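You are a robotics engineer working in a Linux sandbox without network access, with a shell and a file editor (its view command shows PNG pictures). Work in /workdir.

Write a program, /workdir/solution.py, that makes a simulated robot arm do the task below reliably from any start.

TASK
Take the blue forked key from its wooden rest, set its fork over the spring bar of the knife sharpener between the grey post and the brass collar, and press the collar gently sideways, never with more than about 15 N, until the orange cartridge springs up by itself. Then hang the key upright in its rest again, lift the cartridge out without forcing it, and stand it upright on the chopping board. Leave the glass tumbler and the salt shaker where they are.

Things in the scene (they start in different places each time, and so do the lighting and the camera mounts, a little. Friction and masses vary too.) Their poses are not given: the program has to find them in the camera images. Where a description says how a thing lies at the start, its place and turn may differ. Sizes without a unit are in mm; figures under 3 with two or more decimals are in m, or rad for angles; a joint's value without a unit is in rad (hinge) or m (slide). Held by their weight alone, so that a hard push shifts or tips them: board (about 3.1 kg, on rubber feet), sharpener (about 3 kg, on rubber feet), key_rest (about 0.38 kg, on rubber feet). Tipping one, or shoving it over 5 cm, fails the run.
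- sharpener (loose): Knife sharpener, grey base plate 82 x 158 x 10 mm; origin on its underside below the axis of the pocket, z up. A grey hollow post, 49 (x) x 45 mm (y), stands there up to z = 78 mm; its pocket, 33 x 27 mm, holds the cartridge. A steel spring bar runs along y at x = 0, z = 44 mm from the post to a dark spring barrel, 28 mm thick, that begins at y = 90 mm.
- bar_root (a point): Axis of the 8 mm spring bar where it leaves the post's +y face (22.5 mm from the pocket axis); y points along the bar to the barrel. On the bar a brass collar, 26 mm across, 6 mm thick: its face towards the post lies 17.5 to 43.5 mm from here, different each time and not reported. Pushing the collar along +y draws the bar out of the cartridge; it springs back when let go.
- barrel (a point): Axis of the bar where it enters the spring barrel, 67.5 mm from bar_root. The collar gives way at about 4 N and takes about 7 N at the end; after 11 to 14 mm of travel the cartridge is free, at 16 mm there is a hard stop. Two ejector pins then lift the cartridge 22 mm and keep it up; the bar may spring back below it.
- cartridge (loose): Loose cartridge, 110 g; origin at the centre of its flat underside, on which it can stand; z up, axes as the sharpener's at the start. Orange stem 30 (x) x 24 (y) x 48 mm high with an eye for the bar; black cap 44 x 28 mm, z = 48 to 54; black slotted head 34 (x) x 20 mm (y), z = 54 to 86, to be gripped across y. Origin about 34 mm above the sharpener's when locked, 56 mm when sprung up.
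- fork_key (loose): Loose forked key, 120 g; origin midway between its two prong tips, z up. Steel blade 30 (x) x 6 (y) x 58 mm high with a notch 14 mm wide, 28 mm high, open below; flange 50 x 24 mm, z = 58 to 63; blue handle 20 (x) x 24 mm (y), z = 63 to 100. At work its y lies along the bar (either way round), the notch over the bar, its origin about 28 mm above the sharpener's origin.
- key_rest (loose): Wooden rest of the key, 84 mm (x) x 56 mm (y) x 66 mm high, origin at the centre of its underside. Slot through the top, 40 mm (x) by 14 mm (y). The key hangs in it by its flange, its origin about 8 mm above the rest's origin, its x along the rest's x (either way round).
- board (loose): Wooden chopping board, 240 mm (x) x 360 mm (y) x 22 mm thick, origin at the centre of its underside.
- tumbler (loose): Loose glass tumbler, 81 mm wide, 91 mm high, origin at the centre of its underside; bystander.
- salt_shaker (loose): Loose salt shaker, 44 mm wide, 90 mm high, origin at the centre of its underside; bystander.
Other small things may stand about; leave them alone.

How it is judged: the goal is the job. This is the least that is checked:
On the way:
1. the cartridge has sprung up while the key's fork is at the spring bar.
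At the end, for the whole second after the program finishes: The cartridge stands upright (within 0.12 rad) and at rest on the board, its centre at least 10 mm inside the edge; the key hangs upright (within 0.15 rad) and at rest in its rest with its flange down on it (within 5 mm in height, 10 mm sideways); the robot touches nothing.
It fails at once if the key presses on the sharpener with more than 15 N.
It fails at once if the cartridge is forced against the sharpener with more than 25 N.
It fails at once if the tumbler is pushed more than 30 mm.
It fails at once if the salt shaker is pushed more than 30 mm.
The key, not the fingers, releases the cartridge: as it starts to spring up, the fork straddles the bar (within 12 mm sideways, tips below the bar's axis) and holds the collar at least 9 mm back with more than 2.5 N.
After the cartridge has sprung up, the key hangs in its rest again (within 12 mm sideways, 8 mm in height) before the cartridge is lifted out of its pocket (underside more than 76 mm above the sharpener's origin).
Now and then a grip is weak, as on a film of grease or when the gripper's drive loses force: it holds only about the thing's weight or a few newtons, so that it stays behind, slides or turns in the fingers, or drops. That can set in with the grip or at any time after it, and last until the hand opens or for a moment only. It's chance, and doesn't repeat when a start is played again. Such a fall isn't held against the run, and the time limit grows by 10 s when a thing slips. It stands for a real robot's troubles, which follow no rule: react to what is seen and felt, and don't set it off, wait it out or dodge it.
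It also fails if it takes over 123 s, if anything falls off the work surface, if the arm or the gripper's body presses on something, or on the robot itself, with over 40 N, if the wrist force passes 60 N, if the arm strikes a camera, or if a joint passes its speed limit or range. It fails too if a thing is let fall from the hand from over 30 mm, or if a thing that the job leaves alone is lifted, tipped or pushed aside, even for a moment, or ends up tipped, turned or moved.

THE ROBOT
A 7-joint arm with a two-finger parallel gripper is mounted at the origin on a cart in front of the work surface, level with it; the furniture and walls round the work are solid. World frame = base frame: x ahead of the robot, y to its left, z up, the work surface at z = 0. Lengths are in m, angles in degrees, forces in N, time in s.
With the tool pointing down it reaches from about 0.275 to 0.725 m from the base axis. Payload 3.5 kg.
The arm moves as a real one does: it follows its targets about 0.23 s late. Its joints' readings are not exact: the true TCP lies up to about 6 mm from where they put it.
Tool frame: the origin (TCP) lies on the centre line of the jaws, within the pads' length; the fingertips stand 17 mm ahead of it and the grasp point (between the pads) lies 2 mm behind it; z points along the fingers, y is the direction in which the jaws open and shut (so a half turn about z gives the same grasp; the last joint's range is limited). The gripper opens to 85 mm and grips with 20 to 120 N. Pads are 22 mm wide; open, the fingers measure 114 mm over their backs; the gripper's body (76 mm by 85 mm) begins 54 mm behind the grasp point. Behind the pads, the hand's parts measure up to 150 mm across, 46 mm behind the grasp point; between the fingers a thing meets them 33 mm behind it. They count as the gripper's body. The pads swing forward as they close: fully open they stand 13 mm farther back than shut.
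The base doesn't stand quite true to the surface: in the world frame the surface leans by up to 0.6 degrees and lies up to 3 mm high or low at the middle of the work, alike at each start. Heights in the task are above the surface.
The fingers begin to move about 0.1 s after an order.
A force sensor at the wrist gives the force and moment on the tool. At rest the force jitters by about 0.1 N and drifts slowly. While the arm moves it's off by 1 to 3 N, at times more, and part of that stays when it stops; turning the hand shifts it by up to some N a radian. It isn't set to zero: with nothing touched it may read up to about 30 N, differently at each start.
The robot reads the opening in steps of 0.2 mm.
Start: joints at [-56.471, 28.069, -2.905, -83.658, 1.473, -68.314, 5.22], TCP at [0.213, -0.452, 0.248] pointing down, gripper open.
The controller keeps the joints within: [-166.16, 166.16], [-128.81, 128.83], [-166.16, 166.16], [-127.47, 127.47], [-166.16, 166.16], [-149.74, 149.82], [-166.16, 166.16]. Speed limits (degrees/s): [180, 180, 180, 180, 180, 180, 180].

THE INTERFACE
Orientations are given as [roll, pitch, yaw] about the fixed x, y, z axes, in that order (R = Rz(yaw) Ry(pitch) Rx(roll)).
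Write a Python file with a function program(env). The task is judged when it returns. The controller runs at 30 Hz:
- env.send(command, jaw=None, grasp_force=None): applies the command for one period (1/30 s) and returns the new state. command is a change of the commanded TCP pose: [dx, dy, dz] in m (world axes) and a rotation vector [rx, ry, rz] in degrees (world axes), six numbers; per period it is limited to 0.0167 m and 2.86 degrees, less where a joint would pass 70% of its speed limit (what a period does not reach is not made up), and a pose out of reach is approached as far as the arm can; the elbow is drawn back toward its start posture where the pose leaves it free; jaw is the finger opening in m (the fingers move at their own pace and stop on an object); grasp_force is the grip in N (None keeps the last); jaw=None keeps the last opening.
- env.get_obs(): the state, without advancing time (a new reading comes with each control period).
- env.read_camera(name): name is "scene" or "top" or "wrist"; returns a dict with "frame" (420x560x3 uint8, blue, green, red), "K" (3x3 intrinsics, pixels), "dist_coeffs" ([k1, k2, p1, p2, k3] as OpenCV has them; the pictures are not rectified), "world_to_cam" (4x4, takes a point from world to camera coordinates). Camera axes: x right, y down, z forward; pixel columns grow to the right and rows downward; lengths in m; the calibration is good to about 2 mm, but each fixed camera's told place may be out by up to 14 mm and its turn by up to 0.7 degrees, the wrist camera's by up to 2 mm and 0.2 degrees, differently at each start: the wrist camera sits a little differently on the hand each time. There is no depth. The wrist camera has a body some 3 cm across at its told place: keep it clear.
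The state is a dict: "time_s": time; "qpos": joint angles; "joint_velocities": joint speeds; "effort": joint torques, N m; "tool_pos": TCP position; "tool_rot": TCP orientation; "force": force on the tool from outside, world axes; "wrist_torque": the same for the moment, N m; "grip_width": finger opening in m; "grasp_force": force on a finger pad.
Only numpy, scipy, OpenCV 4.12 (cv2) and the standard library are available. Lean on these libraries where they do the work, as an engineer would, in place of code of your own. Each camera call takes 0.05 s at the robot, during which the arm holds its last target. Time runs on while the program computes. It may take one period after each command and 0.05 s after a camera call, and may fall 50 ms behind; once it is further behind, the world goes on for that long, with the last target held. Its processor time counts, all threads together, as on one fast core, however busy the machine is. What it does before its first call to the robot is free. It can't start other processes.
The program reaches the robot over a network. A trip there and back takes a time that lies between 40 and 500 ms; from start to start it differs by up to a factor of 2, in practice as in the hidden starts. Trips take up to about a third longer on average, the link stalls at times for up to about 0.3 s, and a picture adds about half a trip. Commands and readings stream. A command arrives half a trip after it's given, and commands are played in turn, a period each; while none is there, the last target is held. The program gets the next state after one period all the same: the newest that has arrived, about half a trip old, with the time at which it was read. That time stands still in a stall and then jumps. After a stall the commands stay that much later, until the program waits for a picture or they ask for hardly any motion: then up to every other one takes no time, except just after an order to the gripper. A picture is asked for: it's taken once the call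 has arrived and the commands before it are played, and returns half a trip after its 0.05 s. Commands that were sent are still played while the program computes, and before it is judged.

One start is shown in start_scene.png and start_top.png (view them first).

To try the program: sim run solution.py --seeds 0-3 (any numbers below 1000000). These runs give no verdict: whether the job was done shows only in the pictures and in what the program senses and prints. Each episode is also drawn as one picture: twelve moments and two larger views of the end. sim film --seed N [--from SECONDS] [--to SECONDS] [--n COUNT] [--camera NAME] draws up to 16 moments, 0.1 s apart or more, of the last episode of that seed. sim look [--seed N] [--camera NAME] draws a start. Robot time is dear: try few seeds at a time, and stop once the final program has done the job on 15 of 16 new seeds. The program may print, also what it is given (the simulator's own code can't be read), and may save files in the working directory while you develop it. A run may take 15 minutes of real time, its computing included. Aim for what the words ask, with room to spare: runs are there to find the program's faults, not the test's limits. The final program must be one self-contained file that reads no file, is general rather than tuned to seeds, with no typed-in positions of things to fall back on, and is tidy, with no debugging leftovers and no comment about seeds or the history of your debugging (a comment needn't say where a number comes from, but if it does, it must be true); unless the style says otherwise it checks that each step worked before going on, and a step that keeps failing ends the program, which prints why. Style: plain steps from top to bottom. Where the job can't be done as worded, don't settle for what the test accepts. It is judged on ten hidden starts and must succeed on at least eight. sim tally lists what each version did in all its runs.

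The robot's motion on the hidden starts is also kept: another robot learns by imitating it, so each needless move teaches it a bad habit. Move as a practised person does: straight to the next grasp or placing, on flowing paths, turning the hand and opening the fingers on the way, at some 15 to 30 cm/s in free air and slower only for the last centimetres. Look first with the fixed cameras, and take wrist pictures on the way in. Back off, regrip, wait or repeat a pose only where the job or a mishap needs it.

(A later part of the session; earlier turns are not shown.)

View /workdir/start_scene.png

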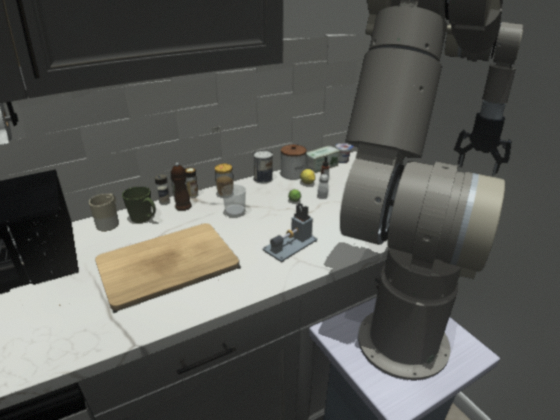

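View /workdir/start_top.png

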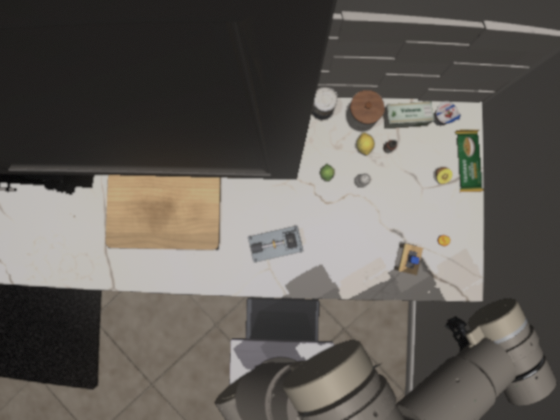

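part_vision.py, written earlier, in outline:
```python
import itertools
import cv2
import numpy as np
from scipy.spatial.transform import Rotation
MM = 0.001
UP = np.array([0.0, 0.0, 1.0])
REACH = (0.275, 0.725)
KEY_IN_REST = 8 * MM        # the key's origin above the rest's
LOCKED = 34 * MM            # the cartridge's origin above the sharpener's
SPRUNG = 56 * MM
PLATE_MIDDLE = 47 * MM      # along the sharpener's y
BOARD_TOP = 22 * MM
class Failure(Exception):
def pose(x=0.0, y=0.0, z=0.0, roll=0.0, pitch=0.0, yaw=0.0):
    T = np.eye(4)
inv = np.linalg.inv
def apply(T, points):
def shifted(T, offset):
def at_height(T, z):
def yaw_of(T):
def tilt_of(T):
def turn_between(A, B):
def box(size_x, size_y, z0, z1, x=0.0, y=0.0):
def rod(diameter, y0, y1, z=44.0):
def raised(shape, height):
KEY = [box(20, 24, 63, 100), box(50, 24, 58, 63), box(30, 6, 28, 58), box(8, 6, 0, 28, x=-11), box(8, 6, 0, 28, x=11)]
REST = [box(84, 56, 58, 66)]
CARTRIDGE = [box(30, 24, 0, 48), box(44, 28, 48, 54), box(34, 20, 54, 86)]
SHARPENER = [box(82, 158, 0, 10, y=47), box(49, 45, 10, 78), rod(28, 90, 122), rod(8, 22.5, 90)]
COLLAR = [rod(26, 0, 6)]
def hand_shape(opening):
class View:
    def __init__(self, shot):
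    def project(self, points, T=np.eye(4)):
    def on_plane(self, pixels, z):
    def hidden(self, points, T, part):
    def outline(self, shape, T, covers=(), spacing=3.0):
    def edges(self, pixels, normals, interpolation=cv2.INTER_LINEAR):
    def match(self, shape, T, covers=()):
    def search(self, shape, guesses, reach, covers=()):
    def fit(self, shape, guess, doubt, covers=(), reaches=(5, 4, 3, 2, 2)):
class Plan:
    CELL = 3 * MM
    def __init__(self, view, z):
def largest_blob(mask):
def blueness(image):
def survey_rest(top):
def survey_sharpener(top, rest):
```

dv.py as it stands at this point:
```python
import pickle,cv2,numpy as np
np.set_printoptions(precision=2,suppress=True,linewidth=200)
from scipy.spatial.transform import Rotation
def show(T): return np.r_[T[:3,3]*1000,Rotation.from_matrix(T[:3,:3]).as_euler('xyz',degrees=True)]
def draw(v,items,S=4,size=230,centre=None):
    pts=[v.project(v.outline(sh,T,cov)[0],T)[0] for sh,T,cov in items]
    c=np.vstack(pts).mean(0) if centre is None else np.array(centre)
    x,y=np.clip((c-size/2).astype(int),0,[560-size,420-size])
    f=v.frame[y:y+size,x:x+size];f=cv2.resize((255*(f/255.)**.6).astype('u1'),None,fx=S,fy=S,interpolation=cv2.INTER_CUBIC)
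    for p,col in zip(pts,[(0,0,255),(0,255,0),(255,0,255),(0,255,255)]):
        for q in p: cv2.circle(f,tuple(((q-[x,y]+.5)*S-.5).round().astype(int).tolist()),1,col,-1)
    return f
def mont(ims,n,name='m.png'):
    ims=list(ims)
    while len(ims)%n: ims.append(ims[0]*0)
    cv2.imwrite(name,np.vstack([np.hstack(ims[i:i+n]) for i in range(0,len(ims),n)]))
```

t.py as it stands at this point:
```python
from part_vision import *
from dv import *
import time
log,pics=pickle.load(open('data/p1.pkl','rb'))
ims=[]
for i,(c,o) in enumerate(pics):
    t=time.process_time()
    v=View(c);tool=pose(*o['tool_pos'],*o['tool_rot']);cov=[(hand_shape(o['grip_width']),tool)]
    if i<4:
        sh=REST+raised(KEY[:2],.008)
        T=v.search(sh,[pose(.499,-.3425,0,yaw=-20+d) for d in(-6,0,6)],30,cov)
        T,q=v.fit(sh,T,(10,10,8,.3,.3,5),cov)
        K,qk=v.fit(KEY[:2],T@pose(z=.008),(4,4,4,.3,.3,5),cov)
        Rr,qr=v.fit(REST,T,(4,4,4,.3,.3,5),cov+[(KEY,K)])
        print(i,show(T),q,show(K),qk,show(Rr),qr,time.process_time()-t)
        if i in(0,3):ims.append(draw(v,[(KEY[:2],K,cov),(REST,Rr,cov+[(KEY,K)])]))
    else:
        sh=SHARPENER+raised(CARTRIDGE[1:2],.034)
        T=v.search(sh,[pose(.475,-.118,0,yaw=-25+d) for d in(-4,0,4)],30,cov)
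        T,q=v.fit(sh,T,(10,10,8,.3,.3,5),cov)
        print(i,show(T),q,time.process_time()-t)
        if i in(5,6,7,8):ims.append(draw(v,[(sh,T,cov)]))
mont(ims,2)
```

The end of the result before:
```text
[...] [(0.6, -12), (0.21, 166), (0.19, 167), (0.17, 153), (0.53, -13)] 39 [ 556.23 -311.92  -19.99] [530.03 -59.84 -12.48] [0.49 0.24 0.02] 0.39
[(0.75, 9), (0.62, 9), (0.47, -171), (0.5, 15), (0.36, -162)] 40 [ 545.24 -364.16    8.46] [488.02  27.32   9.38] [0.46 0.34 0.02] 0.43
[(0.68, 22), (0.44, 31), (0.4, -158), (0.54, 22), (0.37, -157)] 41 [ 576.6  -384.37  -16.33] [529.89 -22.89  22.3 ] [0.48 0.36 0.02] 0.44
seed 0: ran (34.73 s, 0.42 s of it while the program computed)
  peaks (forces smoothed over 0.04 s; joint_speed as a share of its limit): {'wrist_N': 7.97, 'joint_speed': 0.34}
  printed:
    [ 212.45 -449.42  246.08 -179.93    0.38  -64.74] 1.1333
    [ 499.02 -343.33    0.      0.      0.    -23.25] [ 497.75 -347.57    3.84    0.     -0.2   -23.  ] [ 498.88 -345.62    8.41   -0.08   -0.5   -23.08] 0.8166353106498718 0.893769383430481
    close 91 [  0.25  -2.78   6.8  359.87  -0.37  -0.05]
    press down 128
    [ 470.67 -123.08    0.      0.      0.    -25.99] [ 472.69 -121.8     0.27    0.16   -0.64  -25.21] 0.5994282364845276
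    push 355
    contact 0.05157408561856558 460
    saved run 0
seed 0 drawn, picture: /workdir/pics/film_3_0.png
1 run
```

```bash
cd /workdir; cat > t.py <<'E'
from part_vision import *
from dv import *
log,pics=pickle.load(open('data/run0.pkl','rb'))
p0=np.array([.2129,-.4524,.2483]);S=pose(.47269,-.1218,.00027,yaw=-25.21)
for i in list(range(88,175,3))+list(range(330,700,4)):
    c,o,j=log[i];print(i,round(o['time_s'],2),apply(inv(S),c+p0)*1000,(o['tool_pos']-c-p0)@S[:3,:3]*1000,(o['force']-log[90 if i<200 else 354][1]['force'])@S[:3,:3],o['wrist_torque']@S[:3,:3],round(o['grip_width']*1000,1),round(o['grasp_force'],1))
mont([cv2.resize((255*(c['frame'][40:380,110:410]/255.)**.7).astype('u1'),None,fx=2,fy=2,interpolation=cv2.INTER_CUBIC) for n,c,o,k in pics[3:]],3)
E
python3 t.py
```

View /workdir/m.png

```text
88 4.38 [ 120.71 -193.85   94.36] [-0.07  0.06  8.17] [-0.63 -0.34  0.22] [0.75 0.08 0.18] 50.0 0.0
91 4.48 [ 120.71 -193.85   94.36] [-0.29  0.1   3.35] [-0.21 -0.09  0.26] [0.76 0.08 0.21] 50.0 0.0
94 4.58 [ 120.71 -193.85   94.36] [-0.06  0.    1.64] [-0.09 -0.24  0.48] [0.78 0.1  0.19] 50.0 0.0
97 4.66 [ 120.71 -193.85   94.36] [ 0.2  -0.08  1.08] [-0.01 -0.42  0.86] [0.76 0.09 0.19] 50.0 0.0
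100 4.79 [ 120.71 -193.85   94.36] [-0.07 -0.02 -0.03] [-0.16 -0.42  0.61] [0.75 0.1  0.18] 50.0 0.0
103 4.88 [ 120.71 -193.85   94.36] [-0.27 -0.   -0.65] [-0.08 -0.4   0.55] [0.75 0.08 0.19] 38.0 0.0
106 4.98 [ 120.71 -193.85   94.36] [-0.87 -0.03 -1.19] [-3.51 -0.05  3.74] [0.75 0.73 0.18] 23.1 1.6
109 5.08 [ 120.71 -193.85   94.36] [-0.22 -0.07 -0.65] [-0.34 -0.4  -0.66] [0.75 0.12 0.18] 19.3 59.8
112 5.18 [ 120.71 -193.85   94.36] [-0.3   0.11 -0.61] [-0.14 -0.57 -0.58] [0.75 0.09 0.18] 19.3 59.8
115 5.28 [ 120.71 -193.85   94.36] [-0.25  0.11 -0.48] [-0.11 -0.48 -0.68] [0.76 0.09 0.19] 19.3 59.8
118 5.38 [ 120.71 -193.85   94.36] [-0.09  0.02 -0.2 ] [-0.03 -0.21 -0.57] [0.76 0.1  0.19] 19.3 59.8
121 5.47 [ 120.71 -193.85   94.36] [-0.06  0.01 -0.12] [-0.12 -0.36 -0.63] [0.75 0.09 0.2 ] 19.3 59.8
124 5.56 [ 120.71 -193.85   94.36] [-0.05  0.01 -0.08] [-0.   -0.33 -0.62] [0.76 0.09 0.19] 19.3 59.8
127 6.07 [ 120.71 -193.85   94.36] [-0.02 -0.01 -0.01] [-0.08 -0.31 -0.55] [0.76 0.1  0.2 ] 19.3 59.8
130 6.17 [ 120.71 -193.85   94.34] [-0.01 -0.01  0.02] [-0.1  -0.34 -0.67] [0.76 0.09 0.2 ] 19.3 59.8
133 6.27 [ 120.71 -193.85   94.22] [-0.01 -0.02  0.13] [-0.01 -0.46 -0.71] [0.75 0.08 0.19] 19.3 59.8
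136 6.37 [ 120.71 -193.85   94.03] [-0.01 -0.01  0.32] [-0.11 -0.36 -0.68] [0.76 0.09 0.2 ] 19.3 59.8
139 6.47 [ 120.71 -193.85   93.83] [-0.   -0.    0.51] [-0.15 -0.32 -0.58] [0.76 0.08 0.2 ] 19.3 59.8
142 6.57 [ 120.71 -193.85   93.63] [0.   0.01 0.69] [-0.06 -0.44 -0.77] [0.74 0.1  0.18] 19.3 59.8
145 6.63 [ 120.71 -193.85   93.43] [0.   0.   0.85] [-0.17 -0.25 -0.62] [0.75 0.08 0.2 ] 19.3 59.8
148 6.73 [ 120.71 -193.85   93.23] [ 0.   -0.    0.92] [-0.   -0.29 -0.59] [0.77 0.08 0.19] 19.3 59.8
151 6.86 [ 120.71 -193.85   93.03] [-0.01 -0.01  0.89] [-0.25 -0.33 -0.69] [0.76 0.09 0.19] 19.3 59.8
154 6.96 [ 120.71 -193.85   92.9 ] [-0.01 -0.01  0.83] [-0.24 -0.26 -0.69] [0.76 0.09 0.19] 19.3 59.8
157 7.08 [ 120.71 -193.85   92.86] [-0.01 -0.02  0.65] [-0.27 -0.18  0.1 ] [0.79 0.09 0.2 ] 19.3 59.8
160 7.17 [ 120.71 -193.85   92.86] [ 0.01 -0.03  0.62] [-1.07  0.19  1.69] [0.85 0.2  0.21] 19.3 59.8
163 7.26 [ 120.71 -193.85   92.86] [ 0.03 -0.04  0.59] [-1.59  0.35  3.3 ] [0.92 0.3  0.2 ] 19.3 60.0
166 7.37 [ 120.71 -193.85   92.86] [ 0.05 -0.06  0.56] [-2.28  0.76  5.34] [0.97 0.42 0.2 ] 19.3 60.3
169 7.46 [ 120.71 -193.85   92.86] [ 0.07 -0.08  0.53] [-2.73  0.89  7.  ] [1.02 0.49 0.21] 19.3 60.6
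172 7.57 [ 120.71 -193.85   92.86] [ 0.07 -0.08  0.53] [-2.69  0.94  7.21] [1.04 0.52 0.22] 19.3 60.6
330 13.99 [  1.68  28.99 115.55] [-0.21 -0.01 13.45] [ 0.78 -0.21  1.19] [0.77 0.47 0.19] 19.3 59.9
334 14.12 [  1.68  28.99 114.24] [-0.5  -0.04 10.62] [ 0.47 -0.1   0.12] [0.78 0.58 0.18] 19.3 59.8
338 14.26 [  1.68  28.99 114.23] [-0.44 -0.02  6.69] [-0.   -0.32  0.05] [0.76 0.74 0.2 ] 19.3 59.8
342 14.38 [  1.68  28.99 114.23] [-0.42 -0.03  3.39] [-0.08 -0.41  0.32] [0.76 0.8  0.19] 19.3 59.8
346 14.53 [  1.68  28.99 114.23] [-0.39 -0.06  0.79] [-0.42 -0.19  0.36] [0.76 0.88 0.18] 19.3 59.9
350 14.62 [  1.68  28.99 114.23] [-0.36 -0.05  0.35] [-0.98 -0.49  0.2 ] [0.76 0.99 0.18] 19.3 59.9
354 15.16 [  1.68  28.99 114.23] [-0.46 -0.18 -0.26] [0. 0. 0.] [0.85 0.72 0.19] 19.3 59.7
358 15.28 [  1.68  29.19 114.23] [-0.47 -0.4  -0.29] [ 0.31 -0.06 -0.  ] [0.82 0.67 0.17] 19.3 59.7
362 15.43 [  1.68  30.06 114.23] [-0.4  -1.24 -0.26] [-0.61 -0.4  -0.37] [0.74 0.91 0.18] 19.3 59.6
366 15.55 [  1.68  31.13 114.23] [-0.36 -2.29 -0.25] [-1.14 -0.79 -0.78] [0.69 1.04 0.18] 19.3 59.7
370 15.64 [  1.68  32.19 114.23] [-0.33 -3.3  -0.23] [-1.45 -1.07 -0.76] [0.59 1.14 0.18] 19.3 59.7
374 15.82 [  1.68  33.26 114.23] [-0.25 -3.64 -0.19] [-2.67 -1.31 -0.3 ] [0.51 1.45 0.2 ] 19.3 59.8
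378 15.95 [  1.68  34.33 114.23] [-0.25 -3.7  -0.17] [-2.76 -1.05 -0.36] [0.52 1.43 0.2 ] 19.3 59.8
382 16.06 [  1.68  35.39 114.23] [-0.25 -3.93 -0.18] [-2.49 -1.21 -0.34] [0.51 1.43 0.2 ] 19.3 59.8
386 16.22 [  1.68  36.46 114.23] [-0.26 -3.74 -0.19] [-2.65 -1.28 -0.34] [0.49 1.43 0.18] 19.3 59.8
390 16.33 [  1.68  37.53 114.23] [-0.26 -3.87 -0.19] [-2.76 -1.35 -0.17] [0.51 1.44 0.19] 19.3 59.8
394 16.48 [  1.68  38.59 114.23] [-0.26 -3.8  -0.19] [-2.71 -1.17 -0.36] [0.52 1.42 0.18] 19.3 59.8
398 16.62 [  1.68  39.66 114.23] [-0.26 -3.66 -0.2 ] [-2.65 -1.16 -0.47] [0.51 1.42 0.19] 19.3 59.8
402 16.76 [  1.68  40.73 114.23] [-0.26 -3.78 -0.2 ] [-2.82 -1.11 -0.43] [0.52 1.43 0.18] 19.3 59.8
406 16.88 [  1.68  41.79 114.23] [-0.26 -3.94 -0.2 ] [-2.34 -1.22 -0.32] [0.52 1.41 0.19] 19.3 59.8
410 17.0 [  1.68  42.86 114.23] [-0.26 -4.09 -0.21] [-2.47 -1.43 -0.34] [0.52 1.41 0.19] 19.3 59.8
414 17.16 [  1.68  43.93 114.23] [-0.27 -3.9  -0.21] [-2.7  -1.24 -0.14] [0.5  1.42 0.19] 19.3 59.8
418 17.29 [  1.68  44.99 114.23] [-0.27 -3.9  -0.21] [-2.54 -1.49 -0.38] [0.52 1.42 0.19] 19.3 59.8
422 17.41 [  1.68  46.06 114.23] [-0.27 -4.03 -0.22] [-2.43 -1.37 -0.55] [0.51 1.42 0.19] 19.3 59.8
426 17.53 [  1.68  47.13 114.23] [-0.27 -4.09 -0.22] [-2.53 -1.46 -0.87] [0.52 1.41 0.2 ] 19.3 59.8
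430 17.68 [  1.68  48.19 114.23] [-0.27 -3.95 -0.22] [-2.95 -1.47 -0.6 ] [0.5  1.43 0.18] 19.3 59.8
434 17.81 [  1.68  49.26 114.23] [-0.27 -4.02 -0.23] [-2.79 -1.28 -0.51] [0.52 1.42 0.18] 19.3 59.8
438 17.95 [  1.68  50.33 114.23] [-0.28 -3.95 -0.23] [-2.78 -1.04 -0.34] [0.53 1.41 0.17] 19.3 59.8
442 18.07 [  1.68  51.39 114.23] [-0.28 -4.09 -0.23] [-2.68 -0.97 -0.17] [0.51 1.41 0.19] 19.3 59.8
446 18.21 [  1.68  52.46 114.23] [-0.28 -4.05 -0.23] [-2.8  -1.36 -0.54] [0.54 1.42 0.19] 19.3 59.8
450 18.35 [  1.68  53.53 114.23] [-0.28 -4.01 -0.23] [-2.44 -1.38 -0.41] [0.51 1.43 0.19] 19.3 59.8
454 18.47 [  1.68  54.59 114.23] [-0.28 -4.17 -0.23] [-2.41 -1.38 -0.47] [0.51 1.41 0.19] 19.3 59.8
458 18.58 [  1.68  55.66 114.23] [-0.28 -4.34 -0.22] [-2.52 -1.32 -0.16] [0.52 1.42 0.18] 19.3 59.8
462 18.73 [  1.68  55.96 114.23] [-0.31 -4.26 -0.22] [-1.87 -4.42 -0.44] [-0.31  1.23  0.21] 19.3 59.8
466 18.88 [  1.68  56.23 114.23] [-0.31 -3.82 -0.23] [-1.7  -5.1  -0.61] [-0.47  1.17  0.22] 19.3 59.7
470 19.02 [  1.68  56.63 114.23] [-0.31 -3.23 -0.22] [-1.42 -5.51 -0.73] [-0.51  1.16  0.22] 19.3 59.7
474 19.14 [  1.68  57.03 114.23] [-0.32 -2.85 -0.22] [-1.57 -5.5  -0.65] [-0.55  1.15  0.22] 19.3 59.7
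478 19.27 [  1.68  57.43 114.23] [-0.32 -2.76 -0.22] [-1.63 -5.41 -0.71] [-0.57  1.15  0.23] 19.3 59.7
482 19.43 [  1.68  57.83 114.23] [-0.32 -2.68 -0.22] [-1.59 -5.47 -0.72] [-0.6   1.14  0.23] 19.3 59.7
486 19.55 [  1.68  58.23 114.23] [-0.32 -2.74 -0.22] [-1.54 -5.55 -0.82] [-0.6   1.15  0.22] 19.3 59.7
490 19.69 [  1.68  58.63 114.23] [-0.32 -2.8  -0.22] [-1.45 -5.54 -0.62] [-0.61  1.13  0.23] 19.3 59.7
494 19.82 [  1.68  59.03 114.23] [-0.32 -2.82 -0.22] [-1.55 -5.7  -0.48] [-0.62  1.14  0.22] 19.3 59.7
498 19.95 [  1.68  59.43 114.23] [-0.33 -2.87 -0.22] [-1.55 -5.8  -0.52] [-0.66  1.14  0.23] 19.3 59.7
502 20.08 [  1.68  59.83 114.23] [-0.33 -2.91 -0.22] [-1.62 -5.66 -0.67] [-0.65  1.12  0.23] 19.3 59.7
506 20.22 [  1.68  60.23 114.23] [-0.33 -2.95 -0.22] [-1.57 -5.79 -0.57] [-0.66  1.13  0.22] 19.3 59.7
510 20.36 [  1.68  60.63 114.23] [-0.33 -2.96 -0.22] [-1.57 -5.83 -0.72] [-0.69  1.12  0.23] 19.3 59.7
514 20.49 [  1.68  61.03 114.23] [-0.33 -2.97 -0.22] [-1.45 -5.99 -0.86] [-0.7   1.09  0.23] 19.3 59.7
518 20.62 [  1.68  61.43 114.23] [-0.33 -3.01 -0.21] [-1.23 -5.88 -0.9 ] [-0.73  1.1   0.23] 19.3 59.7
522 20.75 [  1.68  61.83 114.23] [-0.34 -3.08 -0.22] [-1.25 -6.   -0.86] [-0.73  1.1   0.24] 19.3 59.7
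526 20.88 [  1.68  62.23 114.23] [-0.34 -3.17 -0.21] [-1.17 -6.14 -0.82] [-0.73  1.08  0.23] 19.3 59.7
530 21.02 [  1.68  62.63 114.23] [-0.34 -3.2  -0.21] [-1.45 -6.09 -0.87] [-0.75  1.08  0.24] 19.3 59.7
534 21.15 [  1.68  63.03 114.23] [-0.34 -3.25 -0.21] [-1.26 -6.06 -1.  ] [-0.78  1.07  0.24] 19.3 59.6
538 21.27 [  1.68  63.43 114.23] [-0.34 -3.34 -0.21] [-1.31 -6.1  -0.9 ] [-0.79  1.07  0.23] 19.3 59.6
542 21.43 [  1.68  63.83 114.23] [-0.35 -3.31 -0.21] [-1.25 -6.06 -1.03] [-0.79  1.06  0.25] 19.3 59.6
546 21.56 [  1.68  64.23 114.23] [-0.35 -3.34 -0.2 ] [-1.34 -6.22 -1.18] [-0.81  1.06  0.24] 19.3 59.6
550 21.67 [  1.68  64.63 114.23] [-0.35 -3.46 -0.2 ] [-1.23 -6.21 -1.36] [-0.83  1.06  0.24] 19.3 59.6
554 21.8 [  1.68  65.03 114.23] [-0.36 -3.52 -0.2 ] [-1.16 -6.26 -1.32] [-0.83  1.05  0.24] 19.3 59.6
558 21.93 [  1.68  65.43 114.23] [-0.36 -3.59 -0.2 ] [-1.16 -6.38 -1.11] [-0.85  1.04  0.25] 19.3 59.6
562 22.09 [  1.68  65.83 114.23] [-0.36 -3.58 -0.19] [-1.19 -6.48 -1.29] [-0.87  1.04  0.26] 19.3 59.6
566 22.15 [  1.68  66.23 114.23] [-0.36 -3.83 -0.19] [-1.32 -6.49 -1.5 ] [-0.86  1.03  0.25] 19.3 59.6
570 22.33 [  1.68  66.63 114.23] [-0.37 -3.81 -0.19] [-1.12 -6.46 -1.46] [-0.89  1.01  0.26] 19.3 59.5
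574 22.46 [  1.68  66.97 114.23] [-0.37 -3.85 -0.19] [-1.17 -6.44 -1.6 ] [-0.9   1.    0.26] 19.3 59.5
578 22.61 [  1.68  67.07 114.23] [-0.37 -3.75 -0.19] [-1.27 -6.72 -1.56] [-0.92  1.    0.26] 19.3 59.5
582 22.74 [  1.68  67.07 114.23] [-0.37 -3.5  -0.19] [-1.01 -6.76 -1.57] [-0.94  1.01  0.24] 19.3 59.5
586 22.88 [  1.68  67.07 114.23] [-0.37 -3.14 -0.18] [-1.03 -6.6  -1.77] [-0.94  0.99  0.26] 19.3 59.5
590 23.0 [  1.68  67.07 114.23] [-0.38 -2.67 -0.16] [-1.17 -6.31 -1.65] [-0.82  1.05  0.25] 19.3 59.5
594 23.13 [  1.68  67.07 114.23] [-0.38 -2.59 -0.17] [-1.02 -6.42 -1.54] [-0.83  1.02  0.24] 19.3 59.5
598 23.66 [  1.68  66.74 114.23] [-0.38 -2.25 -0.16] [-1.11 -6.43 -1.67] [-0.84  1.02  0.25] 19.3 59.5
602 23.8 [  1.68  64.05 114.23] [-0.38  0.44 -0.17] [-1.1  -6.47 -1.58] [-0.84  1.03  0.24] 19.3 59.5
606 23.94 [  1.68  60.07 114.23] [-0.38  4.42 -0.17] [-1.01 -6.35 -1.49] [-0.84  1.02  0.25] 19.3 59.5
610 24.06 [  1.68  56.07 114.23] [-0.38  8.42 -0.16] [-1.11 -6.52 -1.68] [-0.84  1.01  0.27] 19.3 59.5
614 24.06 [  1.68  52.07 114.23] [-0.38 12.42 -0.16] [-1.11 -6.52 -1.68] [-0.84  1.01  0.27] 19.3 59.5
618 24.34 [  1.68  48.09 114.29] [-0.24 12.62 -0.67] [-1.53 -6.17  1.93] [-0.69  1.18  0.23] 19.3 60.0
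622 24.47 [  1.68  45.39 118.65] [-0.24 14.02 -5.34] [-1.59 -5.7   1.5 ] [-0.62  1.13  0.22] 19.3 60.0
626 24.61 [  1.68  45.07 130.89] [ -0.23  13.15 -17.57] [-1.61 -4.77  1.1 ] [-0.54  1.18  0.2 ] 19.3 59.9
630 24.75 [  1.68  45.07 145.85] [ -0.22  10.02 -32.52] [-2.4  -4.72  0.73] [-0.39  1.26  0.21] 19.3 59.9
634 24.85 [  1.68  45.07 168.93] [ -0.2   7.1 -55.6] [-2.11 -4.15  0.37] [-0.29  1.3   0.2 ] 19.3 59.9
638 25.0 [  1.68  45.07 195.56] [ -0.16   4.98 -81.38] [-3.18  0.52 -1.8 ] [0.97 1.53 0.17] 19.3 59.7
642 25.12 [  1.71  45.01 222.17] [  -0.58    2.13 -102.24] [ 1.05 -0.48 -1.38] [0.79 0.39 0.19] 19.3 59.6
646 25.23 [  5.27  37.86 242.44] [  -3.99    8.36 -113.03] [ 2.39 -0.88 -0.65] [0.76 0.17 0.18] 19.3 59.6
650 25.41 [ 18.03  12.25 246.19] [-16.12  33.46 -94.74] [ 1.84  0.38 -1.05] [0.78 0.09 0.2 ] 19.3 59.6
654 25.53 [ 32.89 -17.59 246.15] [-30.72  62.99 -73.11] [ 2.83 -0.53 -0.96] [0.77 0.08 0.19] 19.3 59.6
658 25.68 [ 47.76 -47.42 246.12] [-45.2   91.75 -45.54] [ 1.87 -0.34 -0.29] [0.76 0.08 0.21] 19.3 59.6
662 25.81 [ 62.62 -77.26 246.09] [-58.66 120.08 -20.69] [1.82 0.57 0.31] [0.85 0.14 0.19] 19.3 59.6
666 25.95 [  77.49 -107.09  246.05] [-66.01 135.98  -4.76] [2.31 0.98 0.95] [0.84 0.12 0.21] 19.3 59.6
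670 26.07 [  92.35 -136.93  246.02] [-70.54 144.32   0.73] [ 2.21 -0.31  1.1 ] [0.8  0.09 0.19] 19.3 59.6
674 26.21 [ 107.19 -166.71  245.95] [-70.84 144.1    2.28] [ 2.28 -0.39 -0.84] [0.79 0.11 0.2 ] 19.3 59.6
678 26.32 [ 118.56 -189.53  241.22] [-70.5  143.09   7.2 ] [ 2.38 -0.29 -0.56] [0.78 0.09 0.19] 19.3 59.6
682 26.48 [ 120.71 -193.85  224.11] [-55.2  112.18  24.37] [ 2.33 -0.27 -0.27] [0.77 0.09 0.2 ] 19.3 59.6
686 26.6 [ 120.71 -193.85  204.11] [-41.36  84.28  44.28] [1.67 0.1  0.32] [0.77 0.07 0.21] 19.3 59.6
690 26.73 [ 120.71 -193.85  185.27] [-27.48  56.35  62.99] [ 2.03 -0.61 -0.22] [0.75 0.11 0.2 ] 19.3 59.6
694 26.87 [ 120.71 -193.85  177.24] [-12.42  25.84  69.67] [ 1.42 -0.81  0.17] [0.7  0.07 0.18] 19.3 59.6
698 27.57 [ 120.71 -193.85  176.9 ] [0.18 0.96 2.52] [ 2.03  0.14 -0.27] [0.75 0.07 0.18] 19.3 59.6
```

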